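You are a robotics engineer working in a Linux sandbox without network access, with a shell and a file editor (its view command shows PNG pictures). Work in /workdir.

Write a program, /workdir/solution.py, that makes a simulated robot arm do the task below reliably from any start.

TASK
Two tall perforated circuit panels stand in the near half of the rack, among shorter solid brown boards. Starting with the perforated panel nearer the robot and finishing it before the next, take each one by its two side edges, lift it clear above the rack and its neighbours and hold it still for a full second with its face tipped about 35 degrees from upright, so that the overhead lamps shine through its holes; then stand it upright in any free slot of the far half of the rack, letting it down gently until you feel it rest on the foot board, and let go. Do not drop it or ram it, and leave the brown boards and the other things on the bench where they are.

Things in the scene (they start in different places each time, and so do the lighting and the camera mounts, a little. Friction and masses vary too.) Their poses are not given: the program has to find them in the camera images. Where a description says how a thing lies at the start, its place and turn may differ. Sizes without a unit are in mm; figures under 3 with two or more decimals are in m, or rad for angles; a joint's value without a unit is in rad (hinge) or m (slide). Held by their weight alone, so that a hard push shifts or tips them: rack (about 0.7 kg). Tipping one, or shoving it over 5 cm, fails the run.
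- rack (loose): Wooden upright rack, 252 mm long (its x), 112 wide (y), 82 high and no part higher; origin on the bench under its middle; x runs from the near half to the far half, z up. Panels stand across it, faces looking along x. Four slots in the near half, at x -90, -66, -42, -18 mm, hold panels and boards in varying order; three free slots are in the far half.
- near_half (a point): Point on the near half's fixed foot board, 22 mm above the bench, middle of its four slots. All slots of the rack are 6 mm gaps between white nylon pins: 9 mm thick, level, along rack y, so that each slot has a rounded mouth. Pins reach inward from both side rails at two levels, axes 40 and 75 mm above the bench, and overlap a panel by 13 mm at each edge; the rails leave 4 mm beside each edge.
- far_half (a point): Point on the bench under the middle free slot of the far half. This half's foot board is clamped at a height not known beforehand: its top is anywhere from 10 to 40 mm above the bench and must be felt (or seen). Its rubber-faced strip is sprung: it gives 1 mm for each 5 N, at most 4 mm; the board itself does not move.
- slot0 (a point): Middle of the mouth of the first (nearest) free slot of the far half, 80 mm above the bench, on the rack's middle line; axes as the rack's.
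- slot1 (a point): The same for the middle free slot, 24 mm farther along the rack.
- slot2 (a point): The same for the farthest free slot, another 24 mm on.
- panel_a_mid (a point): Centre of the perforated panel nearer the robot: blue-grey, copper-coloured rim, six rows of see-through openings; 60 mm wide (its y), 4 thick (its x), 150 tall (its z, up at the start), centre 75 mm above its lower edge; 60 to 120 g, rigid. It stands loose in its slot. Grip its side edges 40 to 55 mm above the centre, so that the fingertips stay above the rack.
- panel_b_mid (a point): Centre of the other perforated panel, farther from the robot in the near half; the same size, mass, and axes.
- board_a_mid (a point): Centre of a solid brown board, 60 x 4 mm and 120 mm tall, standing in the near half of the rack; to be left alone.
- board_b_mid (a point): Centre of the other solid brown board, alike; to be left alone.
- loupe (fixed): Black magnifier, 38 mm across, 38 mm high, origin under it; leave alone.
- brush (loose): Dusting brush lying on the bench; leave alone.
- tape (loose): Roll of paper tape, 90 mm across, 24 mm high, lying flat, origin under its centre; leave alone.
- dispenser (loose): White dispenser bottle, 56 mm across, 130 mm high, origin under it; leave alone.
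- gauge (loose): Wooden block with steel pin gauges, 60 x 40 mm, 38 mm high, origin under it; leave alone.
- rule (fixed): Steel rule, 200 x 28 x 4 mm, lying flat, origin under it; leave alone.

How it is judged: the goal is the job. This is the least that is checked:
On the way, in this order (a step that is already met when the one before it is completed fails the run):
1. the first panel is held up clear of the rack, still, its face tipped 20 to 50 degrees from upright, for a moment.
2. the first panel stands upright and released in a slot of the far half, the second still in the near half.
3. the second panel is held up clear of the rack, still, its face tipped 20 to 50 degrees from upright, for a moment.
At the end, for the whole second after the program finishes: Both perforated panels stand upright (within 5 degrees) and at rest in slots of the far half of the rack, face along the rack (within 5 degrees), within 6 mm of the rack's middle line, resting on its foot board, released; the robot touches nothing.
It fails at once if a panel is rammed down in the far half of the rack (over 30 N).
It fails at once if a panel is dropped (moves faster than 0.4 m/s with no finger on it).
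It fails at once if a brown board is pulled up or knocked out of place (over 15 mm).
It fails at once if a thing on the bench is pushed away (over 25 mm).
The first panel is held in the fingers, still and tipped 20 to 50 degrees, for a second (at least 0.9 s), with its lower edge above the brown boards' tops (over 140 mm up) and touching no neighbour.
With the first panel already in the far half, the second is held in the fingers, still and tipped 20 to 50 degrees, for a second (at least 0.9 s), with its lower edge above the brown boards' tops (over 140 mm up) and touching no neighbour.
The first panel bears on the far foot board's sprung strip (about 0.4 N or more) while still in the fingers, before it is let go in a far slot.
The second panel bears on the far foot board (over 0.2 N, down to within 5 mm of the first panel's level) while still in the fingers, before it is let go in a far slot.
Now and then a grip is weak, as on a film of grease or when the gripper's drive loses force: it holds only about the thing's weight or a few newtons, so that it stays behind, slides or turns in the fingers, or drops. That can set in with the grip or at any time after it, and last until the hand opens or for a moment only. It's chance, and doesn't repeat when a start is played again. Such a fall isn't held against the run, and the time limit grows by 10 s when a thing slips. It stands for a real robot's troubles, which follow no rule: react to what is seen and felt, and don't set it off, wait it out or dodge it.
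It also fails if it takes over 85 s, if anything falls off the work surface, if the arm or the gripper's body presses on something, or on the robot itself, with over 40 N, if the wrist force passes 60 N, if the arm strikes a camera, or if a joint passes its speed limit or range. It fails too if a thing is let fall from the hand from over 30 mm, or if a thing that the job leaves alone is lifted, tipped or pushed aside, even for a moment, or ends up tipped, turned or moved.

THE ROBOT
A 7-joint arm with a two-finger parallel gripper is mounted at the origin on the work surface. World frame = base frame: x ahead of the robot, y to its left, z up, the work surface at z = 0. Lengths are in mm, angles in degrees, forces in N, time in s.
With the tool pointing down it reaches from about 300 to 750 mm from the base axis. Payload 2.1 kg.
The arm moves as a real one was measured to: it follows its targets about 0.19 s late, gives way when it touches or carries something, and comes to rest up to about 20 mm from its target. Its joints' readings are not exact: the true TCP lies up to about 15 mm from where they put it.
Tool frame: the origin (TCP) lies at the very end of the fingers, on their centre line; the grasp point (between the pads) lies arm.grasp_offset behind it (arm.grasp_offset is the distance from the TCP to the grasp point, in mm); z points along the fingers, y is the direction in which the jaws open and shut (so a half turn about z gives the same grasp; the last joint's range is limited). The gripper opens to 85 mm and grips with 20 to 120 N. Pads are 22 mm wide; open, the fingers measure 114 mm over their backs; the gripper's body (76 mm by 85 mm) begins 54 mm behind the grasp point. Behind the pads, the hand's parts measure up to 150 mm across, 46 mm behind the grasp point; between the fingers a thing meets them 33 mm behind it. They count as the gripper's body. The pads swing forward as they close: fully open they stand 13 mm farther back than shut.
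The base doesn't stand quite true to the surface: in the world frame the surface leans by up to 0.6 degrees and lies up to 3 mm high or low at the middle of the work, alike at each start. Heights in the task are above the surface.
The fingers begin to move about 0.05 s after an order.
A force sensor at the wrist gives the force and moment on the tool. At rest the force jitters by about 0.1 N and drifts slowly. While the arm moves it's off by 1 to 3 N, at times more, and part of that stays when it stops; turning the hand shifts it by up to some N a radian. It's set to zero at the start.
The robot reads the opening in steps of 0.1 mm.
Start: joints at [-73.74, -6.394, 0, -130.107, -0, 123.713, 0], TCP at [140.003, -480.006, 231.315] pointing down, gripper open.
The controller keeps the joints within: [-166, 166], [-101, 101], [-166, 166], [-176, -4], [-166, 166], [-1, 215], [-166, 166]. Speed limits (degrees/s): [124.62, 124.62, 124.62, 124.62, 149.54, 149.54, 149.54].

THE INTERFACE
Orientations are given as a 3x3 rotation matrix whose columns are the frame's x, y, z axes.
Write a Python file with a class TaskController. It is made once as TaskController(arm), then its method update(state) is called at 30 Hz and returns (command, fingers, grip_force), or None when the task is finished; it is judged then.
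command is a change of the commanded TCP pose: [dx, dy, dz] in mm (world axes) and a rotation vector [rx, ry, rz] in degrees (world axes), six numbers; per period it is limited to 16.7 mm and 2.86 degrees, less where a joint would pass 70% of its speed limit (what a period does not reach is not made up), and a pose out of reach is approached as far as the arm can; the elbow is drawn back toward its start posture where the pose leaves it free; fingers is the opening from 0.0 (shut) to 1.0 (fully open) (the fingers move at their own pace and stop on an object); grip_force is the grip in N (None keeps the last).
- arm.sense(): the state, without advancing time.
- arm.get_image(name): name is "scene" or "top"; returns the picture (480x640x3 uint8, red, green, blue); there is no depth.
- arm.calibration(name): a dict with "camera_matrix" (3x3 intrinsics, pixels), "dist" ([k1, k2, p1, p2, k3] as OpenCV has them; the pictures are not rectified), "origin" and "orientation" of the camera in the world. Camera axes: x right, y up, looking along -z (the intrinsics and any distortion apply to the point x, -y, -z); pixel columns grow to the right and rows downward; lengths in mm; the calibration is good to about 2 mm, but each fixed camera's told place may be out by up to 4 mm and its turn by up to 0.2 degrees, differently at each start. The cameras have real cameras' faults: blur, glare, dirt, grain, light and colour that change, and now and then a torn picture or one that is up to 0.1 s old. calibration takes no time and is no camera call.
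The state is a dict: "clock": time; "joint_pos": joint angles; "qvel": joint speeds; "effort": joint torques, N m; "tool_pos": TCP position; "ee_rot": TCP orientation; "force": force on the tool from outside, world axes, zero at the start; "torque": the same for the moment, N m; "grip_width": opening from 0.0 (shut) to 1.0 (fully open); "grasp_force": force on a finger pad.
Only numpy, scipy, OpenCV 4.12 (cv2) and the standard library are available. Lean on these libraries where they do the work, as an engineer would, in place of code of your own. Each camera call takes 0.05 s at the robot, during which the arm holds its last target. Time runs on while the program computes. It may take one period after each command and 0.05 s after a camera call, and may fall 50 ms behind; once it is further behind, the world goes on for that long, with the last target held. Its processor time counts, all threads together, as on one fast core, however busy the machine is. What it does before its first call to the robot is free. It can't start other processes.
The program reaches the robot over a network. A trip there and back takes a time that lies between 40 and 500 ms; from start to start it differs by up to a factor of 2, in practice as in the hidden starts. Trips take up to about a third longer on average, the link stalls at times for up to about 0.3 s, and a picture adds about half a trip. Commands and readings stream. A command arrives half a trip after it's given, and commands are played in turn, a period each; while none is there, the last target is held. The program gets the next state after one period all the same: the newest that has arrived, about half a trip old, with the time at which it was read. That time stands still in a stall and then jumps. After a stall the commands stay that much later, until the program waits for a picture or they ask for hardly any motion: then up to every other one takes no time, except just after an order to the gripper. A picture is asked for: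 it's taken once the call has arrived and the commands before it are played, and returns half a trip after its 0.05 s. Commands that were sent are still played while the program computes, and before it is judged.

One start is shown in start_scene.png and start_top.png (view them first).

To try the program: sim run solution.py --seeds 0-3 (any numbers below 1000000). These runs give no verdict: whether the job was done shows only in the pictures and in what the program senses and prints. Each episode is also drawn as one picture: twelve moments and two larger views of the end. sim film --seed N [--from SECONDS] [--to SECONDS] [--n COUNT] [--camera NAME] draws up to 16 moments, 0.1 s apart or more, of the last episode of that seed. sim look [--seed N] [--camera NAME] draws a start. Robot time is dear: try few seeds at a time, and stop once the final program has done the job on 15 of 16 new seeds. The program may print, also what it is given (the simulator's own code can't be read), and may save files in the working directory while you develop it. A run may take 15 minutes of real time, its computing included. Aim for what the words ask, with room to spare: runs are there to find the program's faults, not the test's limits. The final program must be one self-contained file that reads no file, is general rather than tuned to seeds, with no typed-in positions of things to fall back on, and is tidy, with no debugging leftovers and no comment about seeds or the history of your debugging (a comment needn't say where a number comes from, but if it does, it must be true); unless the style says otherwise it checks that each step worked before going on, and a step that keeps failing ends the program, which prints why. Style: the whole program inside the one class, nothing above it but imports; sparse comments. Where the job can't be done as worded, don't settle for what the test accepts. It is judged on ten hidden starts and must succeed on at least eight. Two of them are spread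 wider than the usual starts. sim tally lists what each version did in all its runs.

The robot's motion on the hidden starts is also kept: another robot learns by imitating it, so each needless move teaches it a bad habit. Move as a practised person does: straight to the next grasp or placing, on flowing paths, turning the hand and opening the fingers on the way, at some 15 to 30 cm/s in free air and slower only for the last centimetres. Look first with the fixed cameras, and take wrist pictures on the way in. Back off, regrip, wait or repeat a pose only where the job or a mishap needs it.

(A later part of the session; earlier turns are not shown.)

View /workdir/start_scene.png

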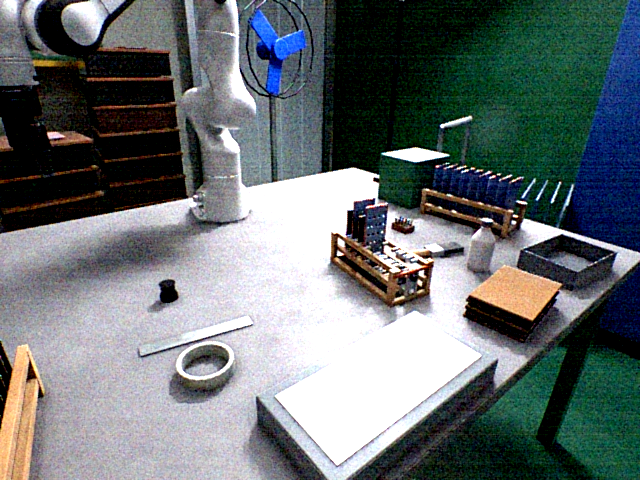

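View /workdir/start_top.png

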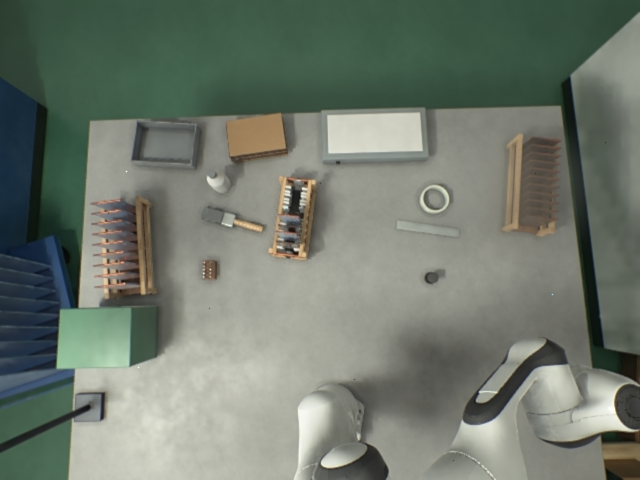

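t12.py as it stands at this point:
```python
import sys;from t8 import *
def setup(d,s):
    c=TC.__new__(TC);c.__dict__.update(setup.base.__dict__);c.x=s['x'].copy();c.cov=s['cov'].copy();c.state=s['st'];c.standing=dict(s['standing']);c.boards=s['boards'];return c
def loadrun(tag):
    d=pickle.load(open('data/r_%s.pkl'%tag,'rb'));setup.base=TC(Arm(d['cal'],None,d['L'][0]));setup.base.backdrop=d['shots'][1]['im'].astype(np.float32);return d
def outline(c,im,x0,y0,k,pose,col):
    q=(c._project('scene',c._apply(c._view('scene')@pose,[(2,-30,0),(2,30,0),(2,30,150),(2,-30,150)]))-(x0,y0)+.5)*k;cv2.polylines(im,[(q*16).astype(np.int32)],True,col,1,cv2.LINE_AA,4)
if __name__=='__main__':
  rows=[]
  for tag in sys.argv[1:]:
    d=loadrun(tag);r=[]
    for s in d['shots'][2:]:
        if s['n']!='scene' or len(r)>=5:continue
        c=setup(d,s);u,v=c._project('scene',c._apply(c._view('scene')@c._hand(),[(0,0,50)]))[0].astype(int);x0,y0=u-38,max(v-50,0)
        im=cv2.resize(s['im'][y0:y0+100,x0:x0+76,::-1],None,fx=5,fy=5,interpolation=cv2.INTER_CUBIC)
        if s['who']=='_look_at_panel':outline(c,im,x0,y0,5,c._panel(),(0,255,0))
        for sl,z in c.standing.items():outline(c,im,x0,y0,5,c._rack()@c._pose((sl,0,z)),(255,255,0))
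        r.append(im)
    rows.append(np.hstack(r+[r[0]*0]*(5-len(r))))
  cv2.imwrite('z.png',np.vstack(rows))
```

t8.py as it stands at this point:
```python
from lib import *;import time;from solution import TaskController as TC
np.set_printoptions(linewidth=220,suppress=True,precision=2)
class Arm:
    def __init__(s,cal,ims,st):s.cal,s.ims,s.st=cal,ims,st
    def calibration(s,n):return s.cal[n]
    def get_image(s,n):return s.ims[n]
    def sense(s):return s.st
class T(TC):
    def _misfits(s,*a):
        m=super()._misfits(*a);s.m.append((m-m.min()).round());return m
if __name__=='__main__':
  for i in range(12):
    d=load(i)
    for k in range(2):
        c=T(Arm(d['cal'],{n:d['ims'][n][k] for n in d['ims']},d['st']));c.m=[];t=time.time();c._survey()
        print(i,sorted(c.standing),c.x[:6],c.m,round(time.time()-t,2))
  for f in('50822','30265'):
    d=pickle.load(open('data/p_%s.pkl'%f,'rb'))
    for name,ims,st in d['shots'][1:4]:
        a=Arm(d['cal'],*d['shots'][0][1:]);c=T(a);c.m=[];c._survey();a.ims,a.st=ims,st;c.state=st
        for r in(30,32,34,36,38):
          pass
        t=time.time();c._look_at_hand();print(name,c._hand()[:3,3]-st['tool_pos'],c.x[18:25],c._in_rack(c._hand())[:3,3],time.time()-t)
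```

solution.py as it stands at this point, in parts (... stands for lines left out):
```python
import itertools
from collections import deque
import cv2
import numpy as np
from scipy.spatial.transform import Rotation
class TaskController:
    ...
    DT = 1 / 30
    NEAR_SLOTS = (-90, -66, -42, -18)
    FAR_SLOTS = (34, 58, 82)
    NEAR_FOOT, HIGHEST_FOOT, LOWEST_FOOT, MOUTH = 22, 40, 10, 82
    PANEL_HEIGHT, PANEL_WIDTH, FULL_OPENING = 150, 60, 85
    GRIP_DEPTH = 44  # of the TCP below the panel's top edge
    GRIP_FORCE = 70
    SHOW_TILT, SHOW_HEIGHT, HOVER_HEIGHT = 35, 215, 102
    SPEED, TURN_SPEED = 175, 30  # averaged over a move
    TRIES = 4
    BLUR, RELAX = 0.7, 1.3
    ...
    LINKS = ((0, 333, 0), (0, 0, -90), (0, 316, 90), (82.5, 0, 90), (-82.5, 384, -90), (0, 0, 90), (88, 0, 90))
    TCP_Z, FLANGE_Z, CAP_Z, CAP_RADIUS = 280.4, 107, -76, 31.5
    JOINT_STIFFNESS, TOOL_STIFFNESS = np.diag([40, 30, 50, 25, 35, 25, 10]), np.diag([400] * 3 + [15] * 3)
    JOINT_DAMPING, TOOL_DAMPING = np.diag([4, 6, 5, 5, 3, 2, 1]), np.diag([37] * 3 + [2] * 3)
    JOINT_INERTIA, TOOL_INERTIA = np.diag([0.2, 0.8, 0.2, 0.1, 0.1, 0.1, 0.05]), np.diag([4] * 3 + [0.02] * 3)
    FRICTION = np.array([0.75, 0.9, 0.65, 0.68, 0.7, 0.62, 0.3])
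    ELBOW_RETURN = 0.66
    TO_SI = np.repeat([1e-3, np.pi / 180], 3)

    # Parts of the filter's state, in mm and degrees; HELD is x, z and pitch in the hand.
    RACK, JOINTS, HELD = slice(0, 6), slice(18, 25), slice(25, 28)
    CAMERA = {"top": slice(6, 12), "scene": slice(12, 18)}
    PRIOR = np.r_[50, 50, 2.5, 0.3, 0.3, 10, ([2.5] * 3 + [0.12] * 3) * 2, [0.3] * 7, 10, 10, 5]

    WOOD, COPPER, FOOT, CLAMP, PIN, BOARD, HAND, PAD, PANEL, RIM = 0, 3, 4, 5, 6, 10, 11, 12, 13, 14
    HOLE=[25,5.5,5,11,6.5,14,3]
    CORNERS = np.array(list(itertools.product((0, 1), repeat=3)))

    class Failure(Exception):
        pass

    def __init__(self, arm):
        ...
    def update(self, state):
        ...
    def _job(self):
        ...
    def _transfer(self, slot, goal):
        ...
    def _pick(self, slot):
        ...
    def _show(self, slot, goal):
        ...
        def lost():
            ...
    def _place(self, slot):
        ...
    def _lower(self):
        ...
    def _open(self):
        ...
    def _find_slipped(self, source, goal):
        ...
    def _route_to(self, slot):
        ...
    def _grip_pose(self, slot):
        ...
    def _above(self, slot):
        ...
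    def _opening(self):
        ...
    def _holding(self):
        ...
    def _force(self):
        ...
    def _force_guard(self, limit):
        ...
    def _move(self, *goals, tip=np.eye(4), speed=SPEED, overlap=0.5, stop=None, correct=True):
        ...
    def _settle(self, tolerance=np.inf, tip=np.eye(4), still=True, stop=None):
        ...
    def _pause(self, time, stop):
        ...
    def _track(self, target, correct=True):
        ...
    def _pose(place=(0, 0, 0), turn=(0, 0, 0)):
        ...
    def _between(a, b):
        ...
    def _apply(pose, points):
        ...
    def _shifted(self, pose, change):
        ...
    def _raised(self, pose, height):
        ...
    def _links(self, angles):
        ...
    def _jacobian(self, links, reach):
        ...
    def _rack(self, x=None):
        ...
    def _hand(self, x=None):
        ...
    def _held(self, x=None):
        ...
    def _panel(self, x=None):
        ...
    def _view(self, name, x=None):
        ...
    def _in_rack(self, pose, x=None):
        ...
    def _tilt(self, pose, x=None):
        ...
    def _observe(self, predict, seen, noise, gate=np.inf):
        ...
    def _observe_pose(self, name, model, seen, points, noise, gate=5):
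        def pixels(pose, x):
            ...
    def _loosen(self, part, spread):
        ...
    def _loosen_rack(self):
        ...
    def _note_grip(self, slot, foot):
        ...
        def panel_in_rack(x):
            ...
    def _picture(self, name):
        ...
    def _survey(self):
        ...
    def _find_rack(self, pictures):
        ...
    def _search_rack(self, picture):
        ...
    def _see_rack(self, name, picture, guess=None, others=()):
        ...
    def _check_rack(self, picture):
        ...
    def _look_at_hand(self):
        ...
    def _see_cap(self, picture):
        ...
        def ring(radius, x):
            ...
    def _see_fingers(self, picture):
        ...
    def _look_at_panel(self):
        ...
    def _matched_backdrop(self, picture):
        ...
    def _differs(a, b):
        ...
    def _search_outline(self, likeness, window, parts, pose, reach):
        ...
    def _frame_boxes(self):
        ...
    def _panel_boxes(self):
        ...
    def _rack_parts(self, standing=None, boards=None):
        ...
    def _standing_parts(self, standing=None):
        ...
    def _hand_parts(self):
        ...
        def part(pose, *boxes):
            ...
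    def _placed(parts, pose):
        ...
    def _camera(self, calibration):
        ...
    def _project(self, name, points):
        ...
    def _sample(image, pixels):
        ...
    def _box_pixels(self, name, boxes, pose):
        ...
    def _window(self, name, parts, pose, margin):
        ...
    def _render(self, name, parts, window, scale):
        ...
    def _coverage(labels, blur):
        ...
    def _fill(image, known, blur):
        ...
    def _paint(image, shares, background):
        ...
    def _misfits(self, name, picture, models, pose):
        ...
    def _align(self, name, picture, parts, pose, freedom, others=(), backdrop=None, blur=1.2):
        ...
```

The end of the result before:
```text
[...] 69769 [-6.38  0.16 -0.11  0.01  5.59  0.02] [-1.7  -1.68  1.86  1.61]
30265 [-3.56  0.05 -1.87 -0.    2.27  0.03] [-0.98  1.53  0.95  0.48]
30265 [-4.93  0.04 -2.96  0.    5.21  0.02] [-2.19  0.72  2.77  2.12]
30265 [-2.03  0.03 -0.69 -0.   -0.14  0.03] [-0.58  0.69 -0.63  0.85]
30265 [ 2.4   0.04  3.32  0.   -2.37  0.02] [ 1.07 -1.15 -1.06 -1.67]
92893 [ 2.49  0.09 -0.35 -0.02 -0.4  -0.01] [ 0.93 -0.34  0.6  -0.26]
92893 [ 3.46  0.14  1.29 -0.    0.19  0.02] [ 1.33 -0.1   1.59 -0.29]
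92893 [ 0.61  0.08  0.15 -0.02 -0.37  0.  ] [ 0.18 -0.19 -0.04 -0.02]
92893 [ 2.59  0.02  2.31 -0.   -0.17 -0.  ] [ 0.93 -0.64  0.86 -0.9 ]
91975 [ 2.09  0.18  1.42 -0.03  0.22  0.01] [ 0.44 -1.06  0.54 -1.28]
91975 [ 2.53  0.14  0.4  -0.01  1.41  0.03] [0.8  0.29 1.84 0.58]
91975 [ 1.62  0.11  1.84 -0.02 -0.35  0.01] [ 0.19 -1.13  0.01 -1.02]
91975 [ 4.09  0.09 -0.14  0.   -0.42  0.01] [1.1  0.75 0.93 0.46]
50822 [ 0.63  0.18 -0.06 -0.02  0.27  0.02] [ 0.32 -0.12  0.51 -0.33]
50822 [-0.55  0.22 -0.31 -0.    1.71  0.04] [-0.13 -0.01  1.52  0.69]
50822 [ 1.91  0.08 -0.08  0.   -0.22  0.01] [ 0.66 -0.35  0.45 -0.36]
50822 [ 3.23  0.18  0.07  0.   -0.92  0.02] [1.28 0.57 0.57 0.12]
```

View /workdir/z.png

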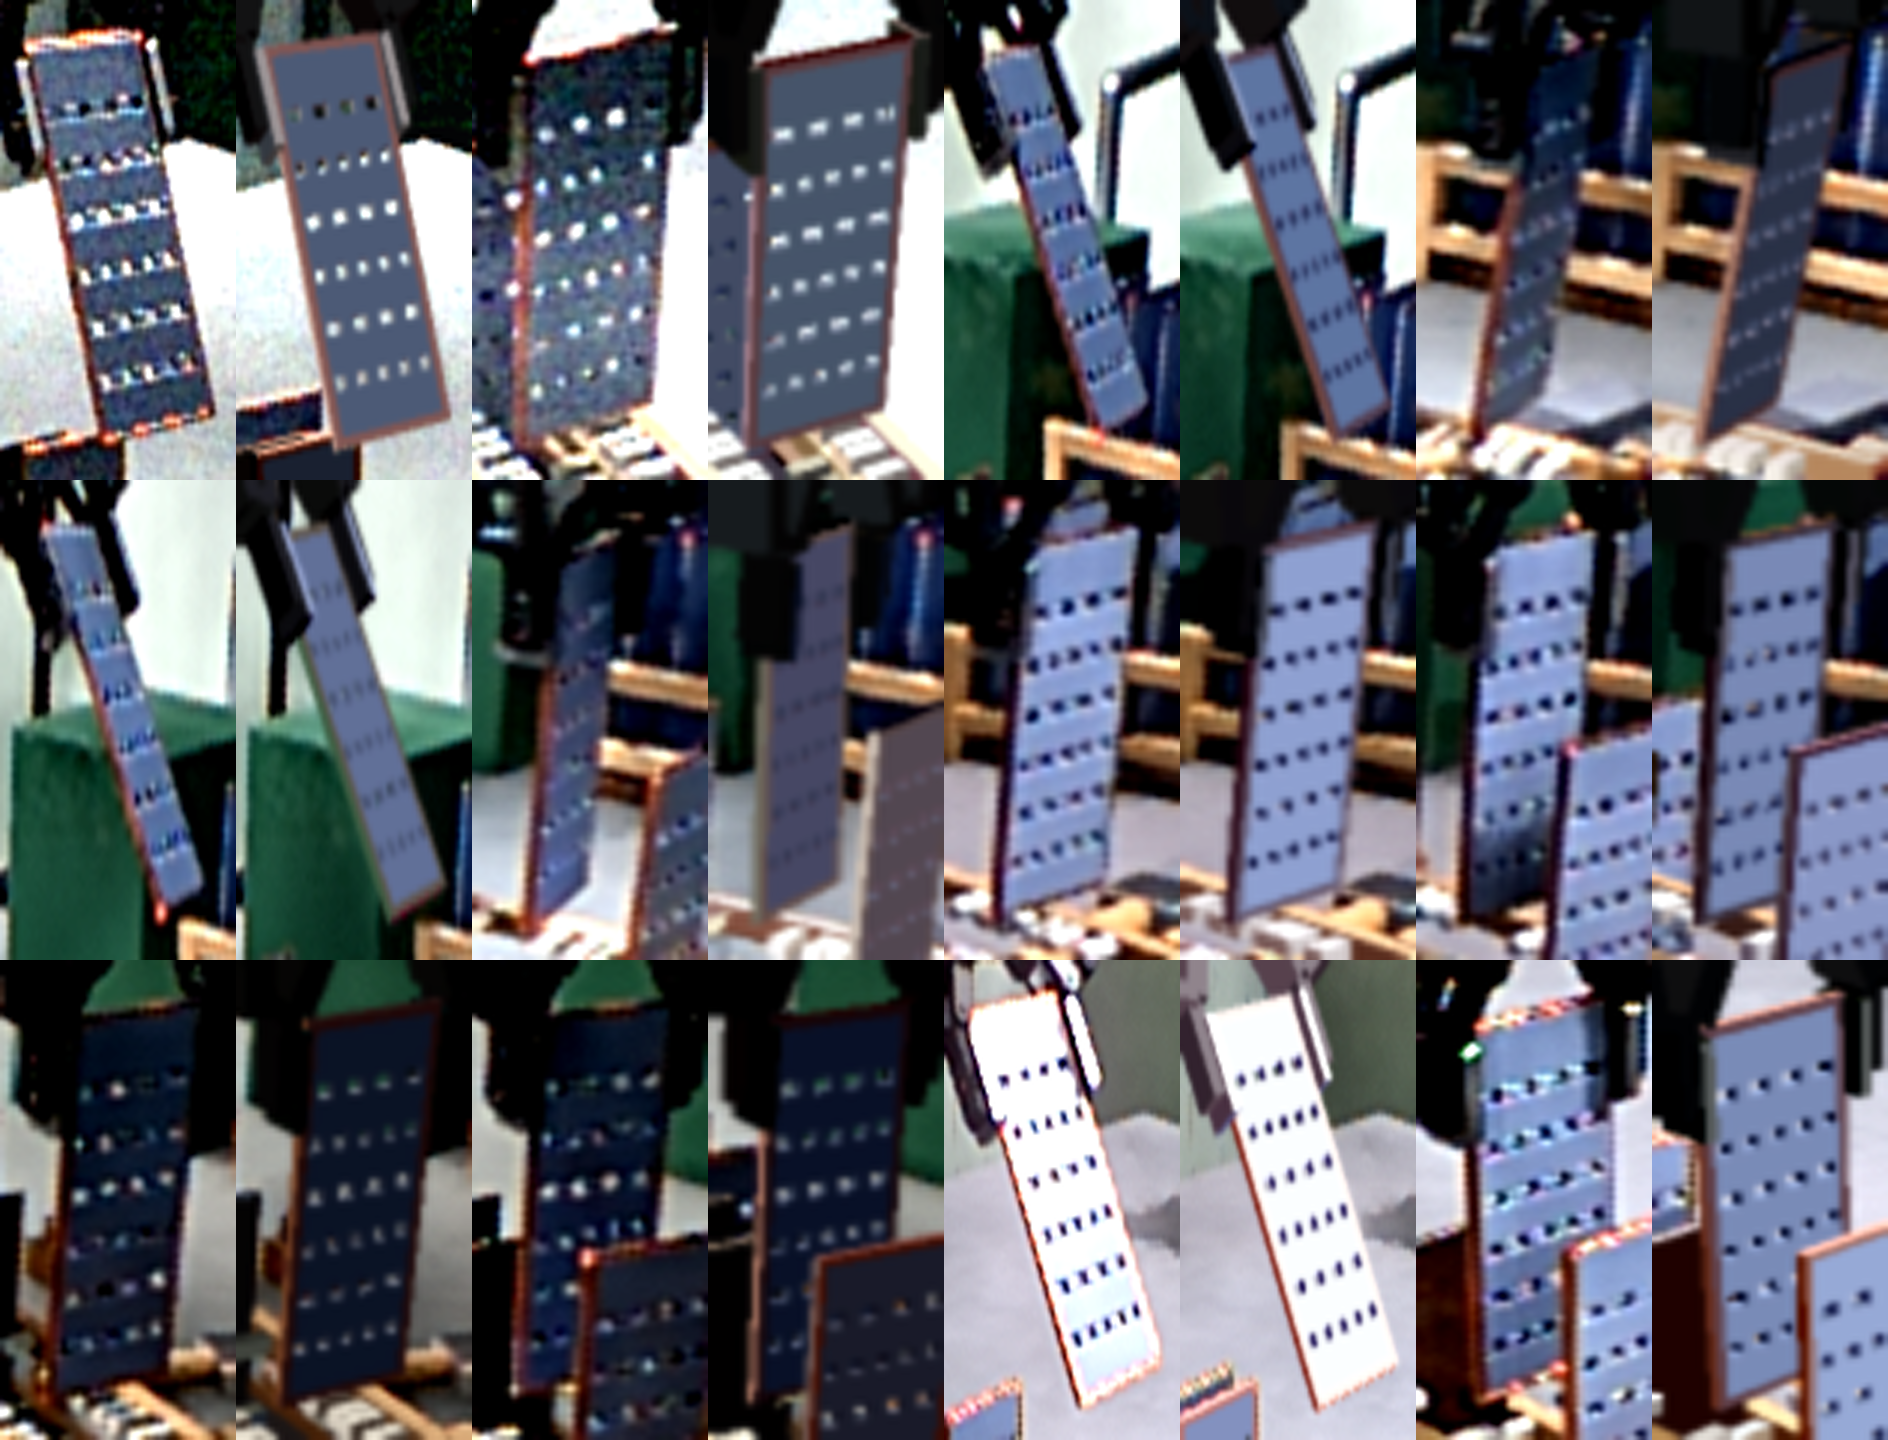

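```bash
cd /workdir; sim film --seed 8 --from 27.3 --to 27.4 --n 1; sim film --seed 0 --from 12.1 --to 12.2 --n 1;  python3 -c "
import cv2,glob
for f in sorted(glob.glob('pics/*')):print(f,cv2.imread(f).shape)"
```

```text
picture: /workdir/pics/part_0_8.png
picture: /workdir/pics/part_1_0.png
pics/film_13_3.png (1125, 1200, 3)
pics/film_14_8.png (1125, 1200, 3)
pics/film_15_3.png (1125, 1200, 3)
pics/film_17_7.png (1125, 1200, 3)
pics/film_17_8.png (1125, 1200, 3)
pics/film_18_0.png (1125, 1200, 3)
pics/film_19_11.png (1125, 1200, 3)
pics/part_0_8.png (450, 1200, 3)
pics/part_1_0.png (450, 1200, 3)
```

View /workdir/pics/part_1_0.png

```bash
cd /workdir; cat > t16.py <<'E'
from t12 import *
r=[]
for tag,f,k in(('69769','part_1_0',1),('30265','part_0_8',3)):
    d=loadrun(tag);s=[s for s in d['shots'] if s['who']=='_look_at_panel'][k];c=setup(d,s)
    cl=cv2.resize(cv2.imread('pics/%s.png'%f)[:,:600],(640,480),interpolation=cv2.INTER_CUBIC)
    u,v=c._project('scene',c._apply(c._view('scene')@c._hand(),[(0,0,30)]))[0].astype(int);x0,y0=u-30,v-65
    for im in(s['im'][:,:,::-1],cl):
        im=cv2.resize(im[y0:y0+130,x0:x0+60],None,fx=8,fy=8,interpolation=cv2.INTER_CUBIC);outline(c,im,x0,y0,8,c._panel(),(0,255,0));r.append(im)
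cv2.imwrite('z.png',np.hstack(r))
E
python3 t16.py
```

View /workdir/z.png

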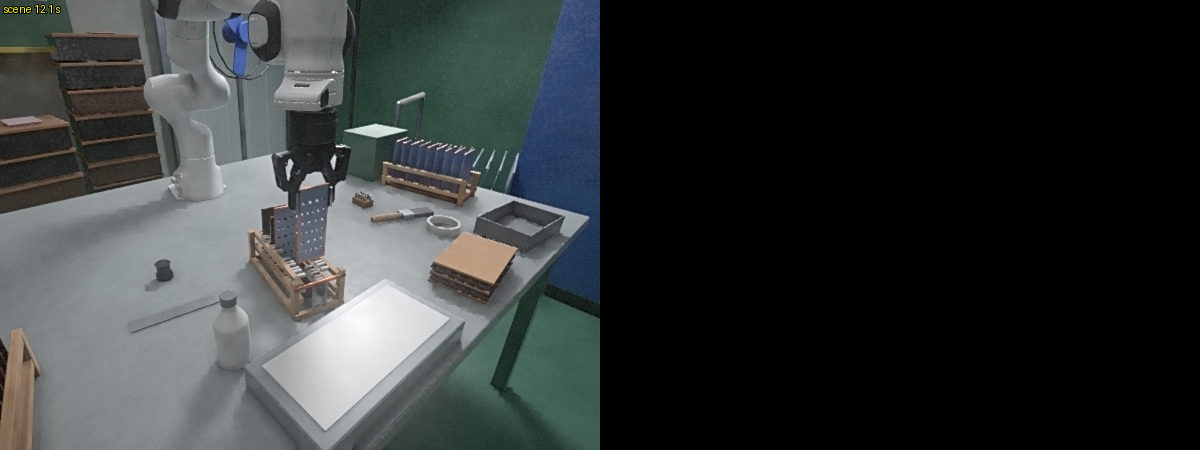

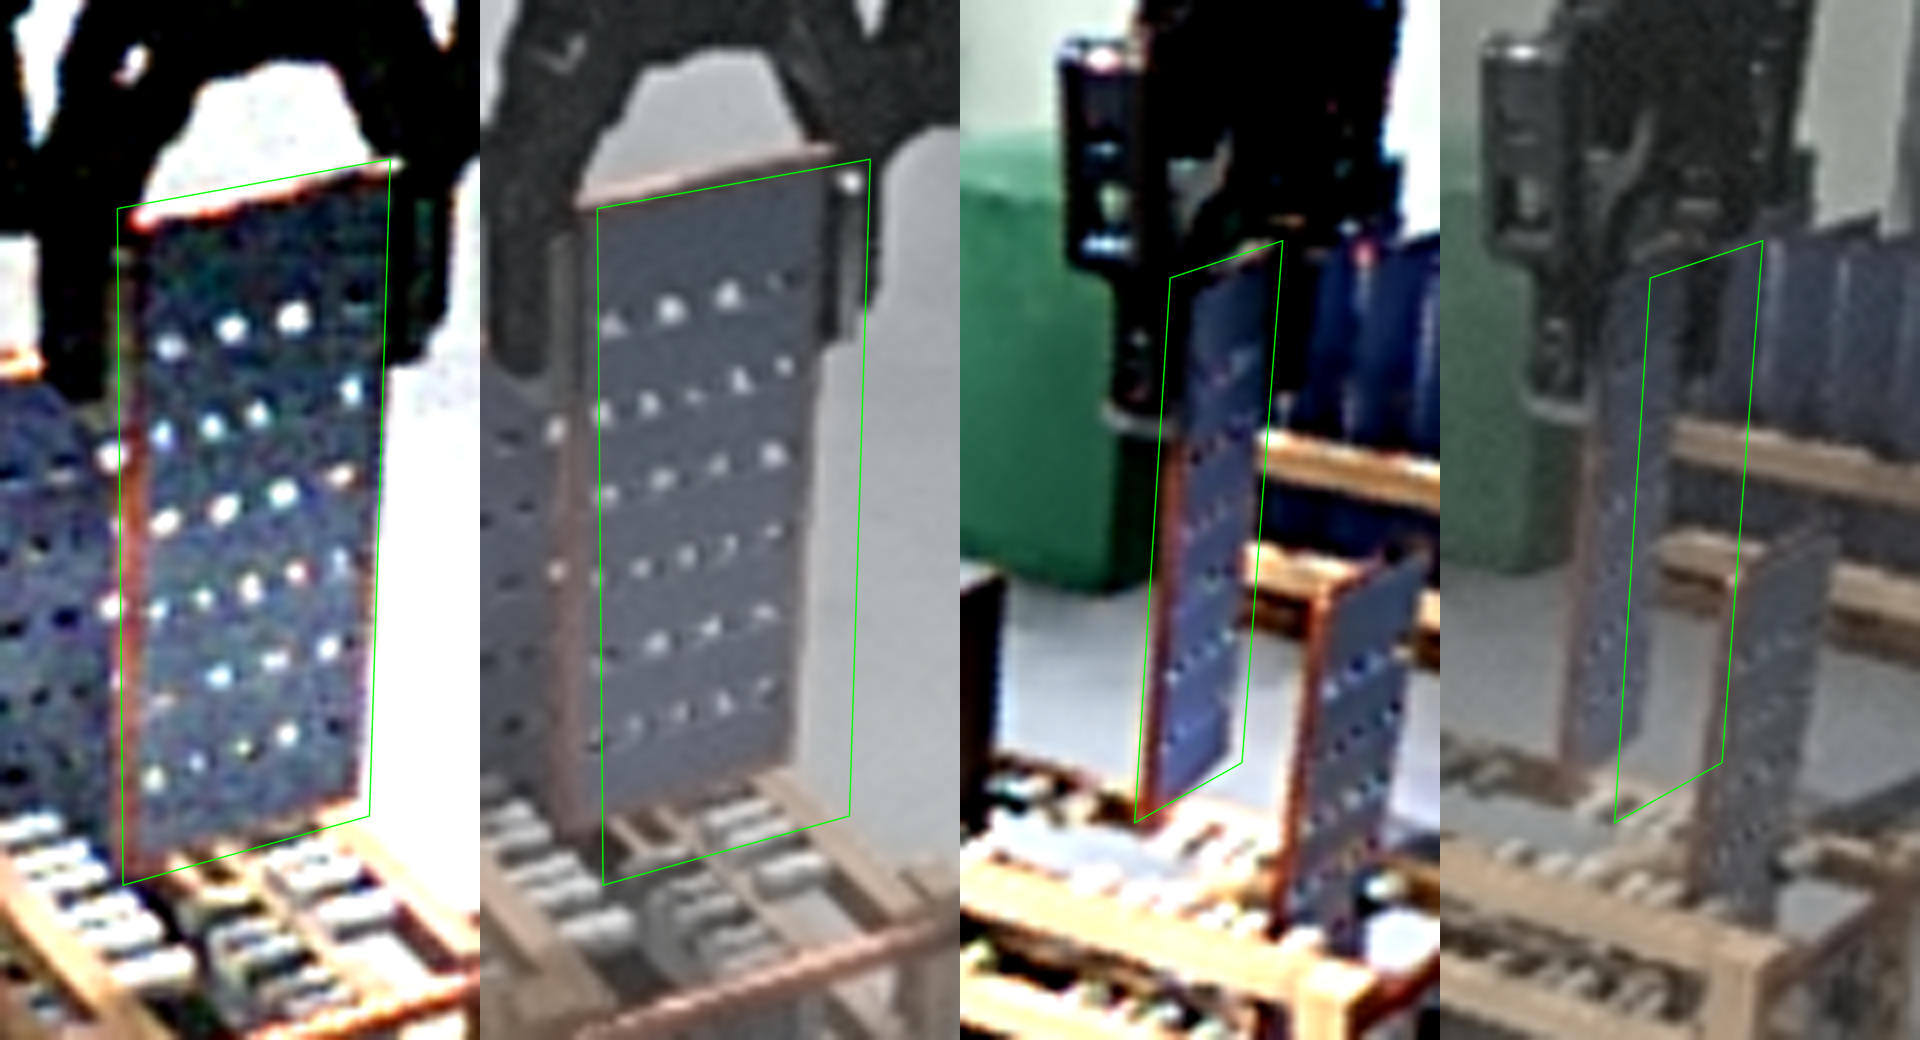

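```bash
cd /workdir; sed -i 's/HOLE=\[25,5.5,5,11,6.5,14,3\]/HOLE=[24.5,5,5,11,7,13.7,3.5]/' solution.py; cat > t17.py <<'E'
from t8 import *
from multiprocessing import Pool
def go(a):
    i,p,bl=a;d=load(i);ims={n:d['ims'][n][0] for n in d['ims']}
    c=TC(Arm(d['cal'],ims,d['st']));c._survey();c.BLUR=bl;g=c._rack();fr=(2,2,1,.03,.03,1)
    im=ims['scene'].astype(np.float32);im=255*(im/255)**p if p>0 else cv2.GaussianBlur(im,(0,0),.7)
    if p<=0:c.BLUR=1
    px=lambda P,q:c._project('scene',c._apply(c._view('scene')@P,[q]))[0]
    P=c._align('scene',im,c._rack_parts(),g,fr);Pt=c._align('top',ims['top'].astype(np.float32),c._rack_parts(),g,fr)
    B=np.array(c.frame_boxes,float);pin=(B[:,0]>=8)&(B[:,0]<=9);parts=c._rack_parts();rest=parts[0][0][~np.r_[pin,[False]*2]]
    Q=c._align('scene',im,[(B[pin],np.eye(4))],P,(2,.01,2,.001,.001,.01),c._placed([(rest,np.eye(4))]+parts[1:],P),blur=.8)
    S=c._align('scene',im,parts[1:],P,(2,.01,2,.001,.001,.01),c._placed(parts[:1],P),blur=.8)
    return np.r_[c._between(Pt,P)[5],px(P,(58,0,80))-px(g,(58,0,80)),px(Q,(58,0,80))-px(P,(58,0,80)),px(S,(-50,0,140))-px(P,(-50,0,140))]
with Pool(4) as pool:
  for p,bl in((1,.7),(1,.5),(0,1),(1.5,.7),(2.2,.7),(.6,.7)):
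    R=np.array(pool.map(go,[(i,p,bl) for i in range(12)]))
    if p==1 and bl==.7:print(R)
    print(p,bl,R.mean(0),R.std(0))
E
OMP_NUM_THREADS=1 python3 t17.py
```

```text
[[-0.73 -0.13 -0.02  0.76 -0.24  0.03 -0.03]
 [-0.33 -0.08  0.04  0.46 -0.01 -0.07 -0.18]
 [-0.33 -0.08  0.01  1.   -0.33 -0.07  0.06]
 [-0.44 -0.08  0.05  1.61 -0.79  0.21  0.66]
 [-0.13 -0.02  0.02  0.5  -0.28 -0.09  0.1 ]
 [-0.24 -0.04  0.03  1.27 -0.55 -0.07  0.01]
 [-0.17 -0.03  0.01  0.75 -0.4   0.02 -0.17]
 [-0.72 -0.11  0.06  0.63 -0.16  0.08 -0.07]
 [-0.25  0.    0.1   0.75 -0.46  0.03 -0.02]
 [-0.37 -0.1  -0.    1.02 -0.62 -0.09  0.33]
 [-0.23 -0.   -0.01  0.48 -0.24  0.07 -0.04]
 [-0.14 -0.01  0.07  0.58 -0.22  0.14  0.  ]]
1 0.7 [-0.34 -0.06  0.03  0.82 -0.36  0.02  0.05] [0.19 0.04 0.03 0.34 0.21 0.1  0.22]
1 0.5 [-0.37 -0.04  0.02  0.68 -0.33  0.03  0.07] [0.18 0.05 0.04 0.21 0.13 0.09 0.26]
0 1 [-0.36 -0.1   0.08  1.09 -0.54  0.03  0.03] [0.19 0.08 0.04 0.49 0.43 0.07 0.31]
1.5 0.7 [-0.33 -0.01  0.02  0.64 -0.25  0.03  0.08] [0.2  0.05 0.05 0.23 0.16 0.1  0.15]
2.2 0.7 [-0.31  0.02  0.01  0.53 -0.17  0.05  0.13] [0.23 0.06 0.07 0.23 0.16 0.09 0.19]
0.6 0.7 [-0.33 -0.11  0.04  1.09 -0.53  0.05  0.01] [0.21 0.05 0.04 0.55 0.33 0.11 0.28]
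```

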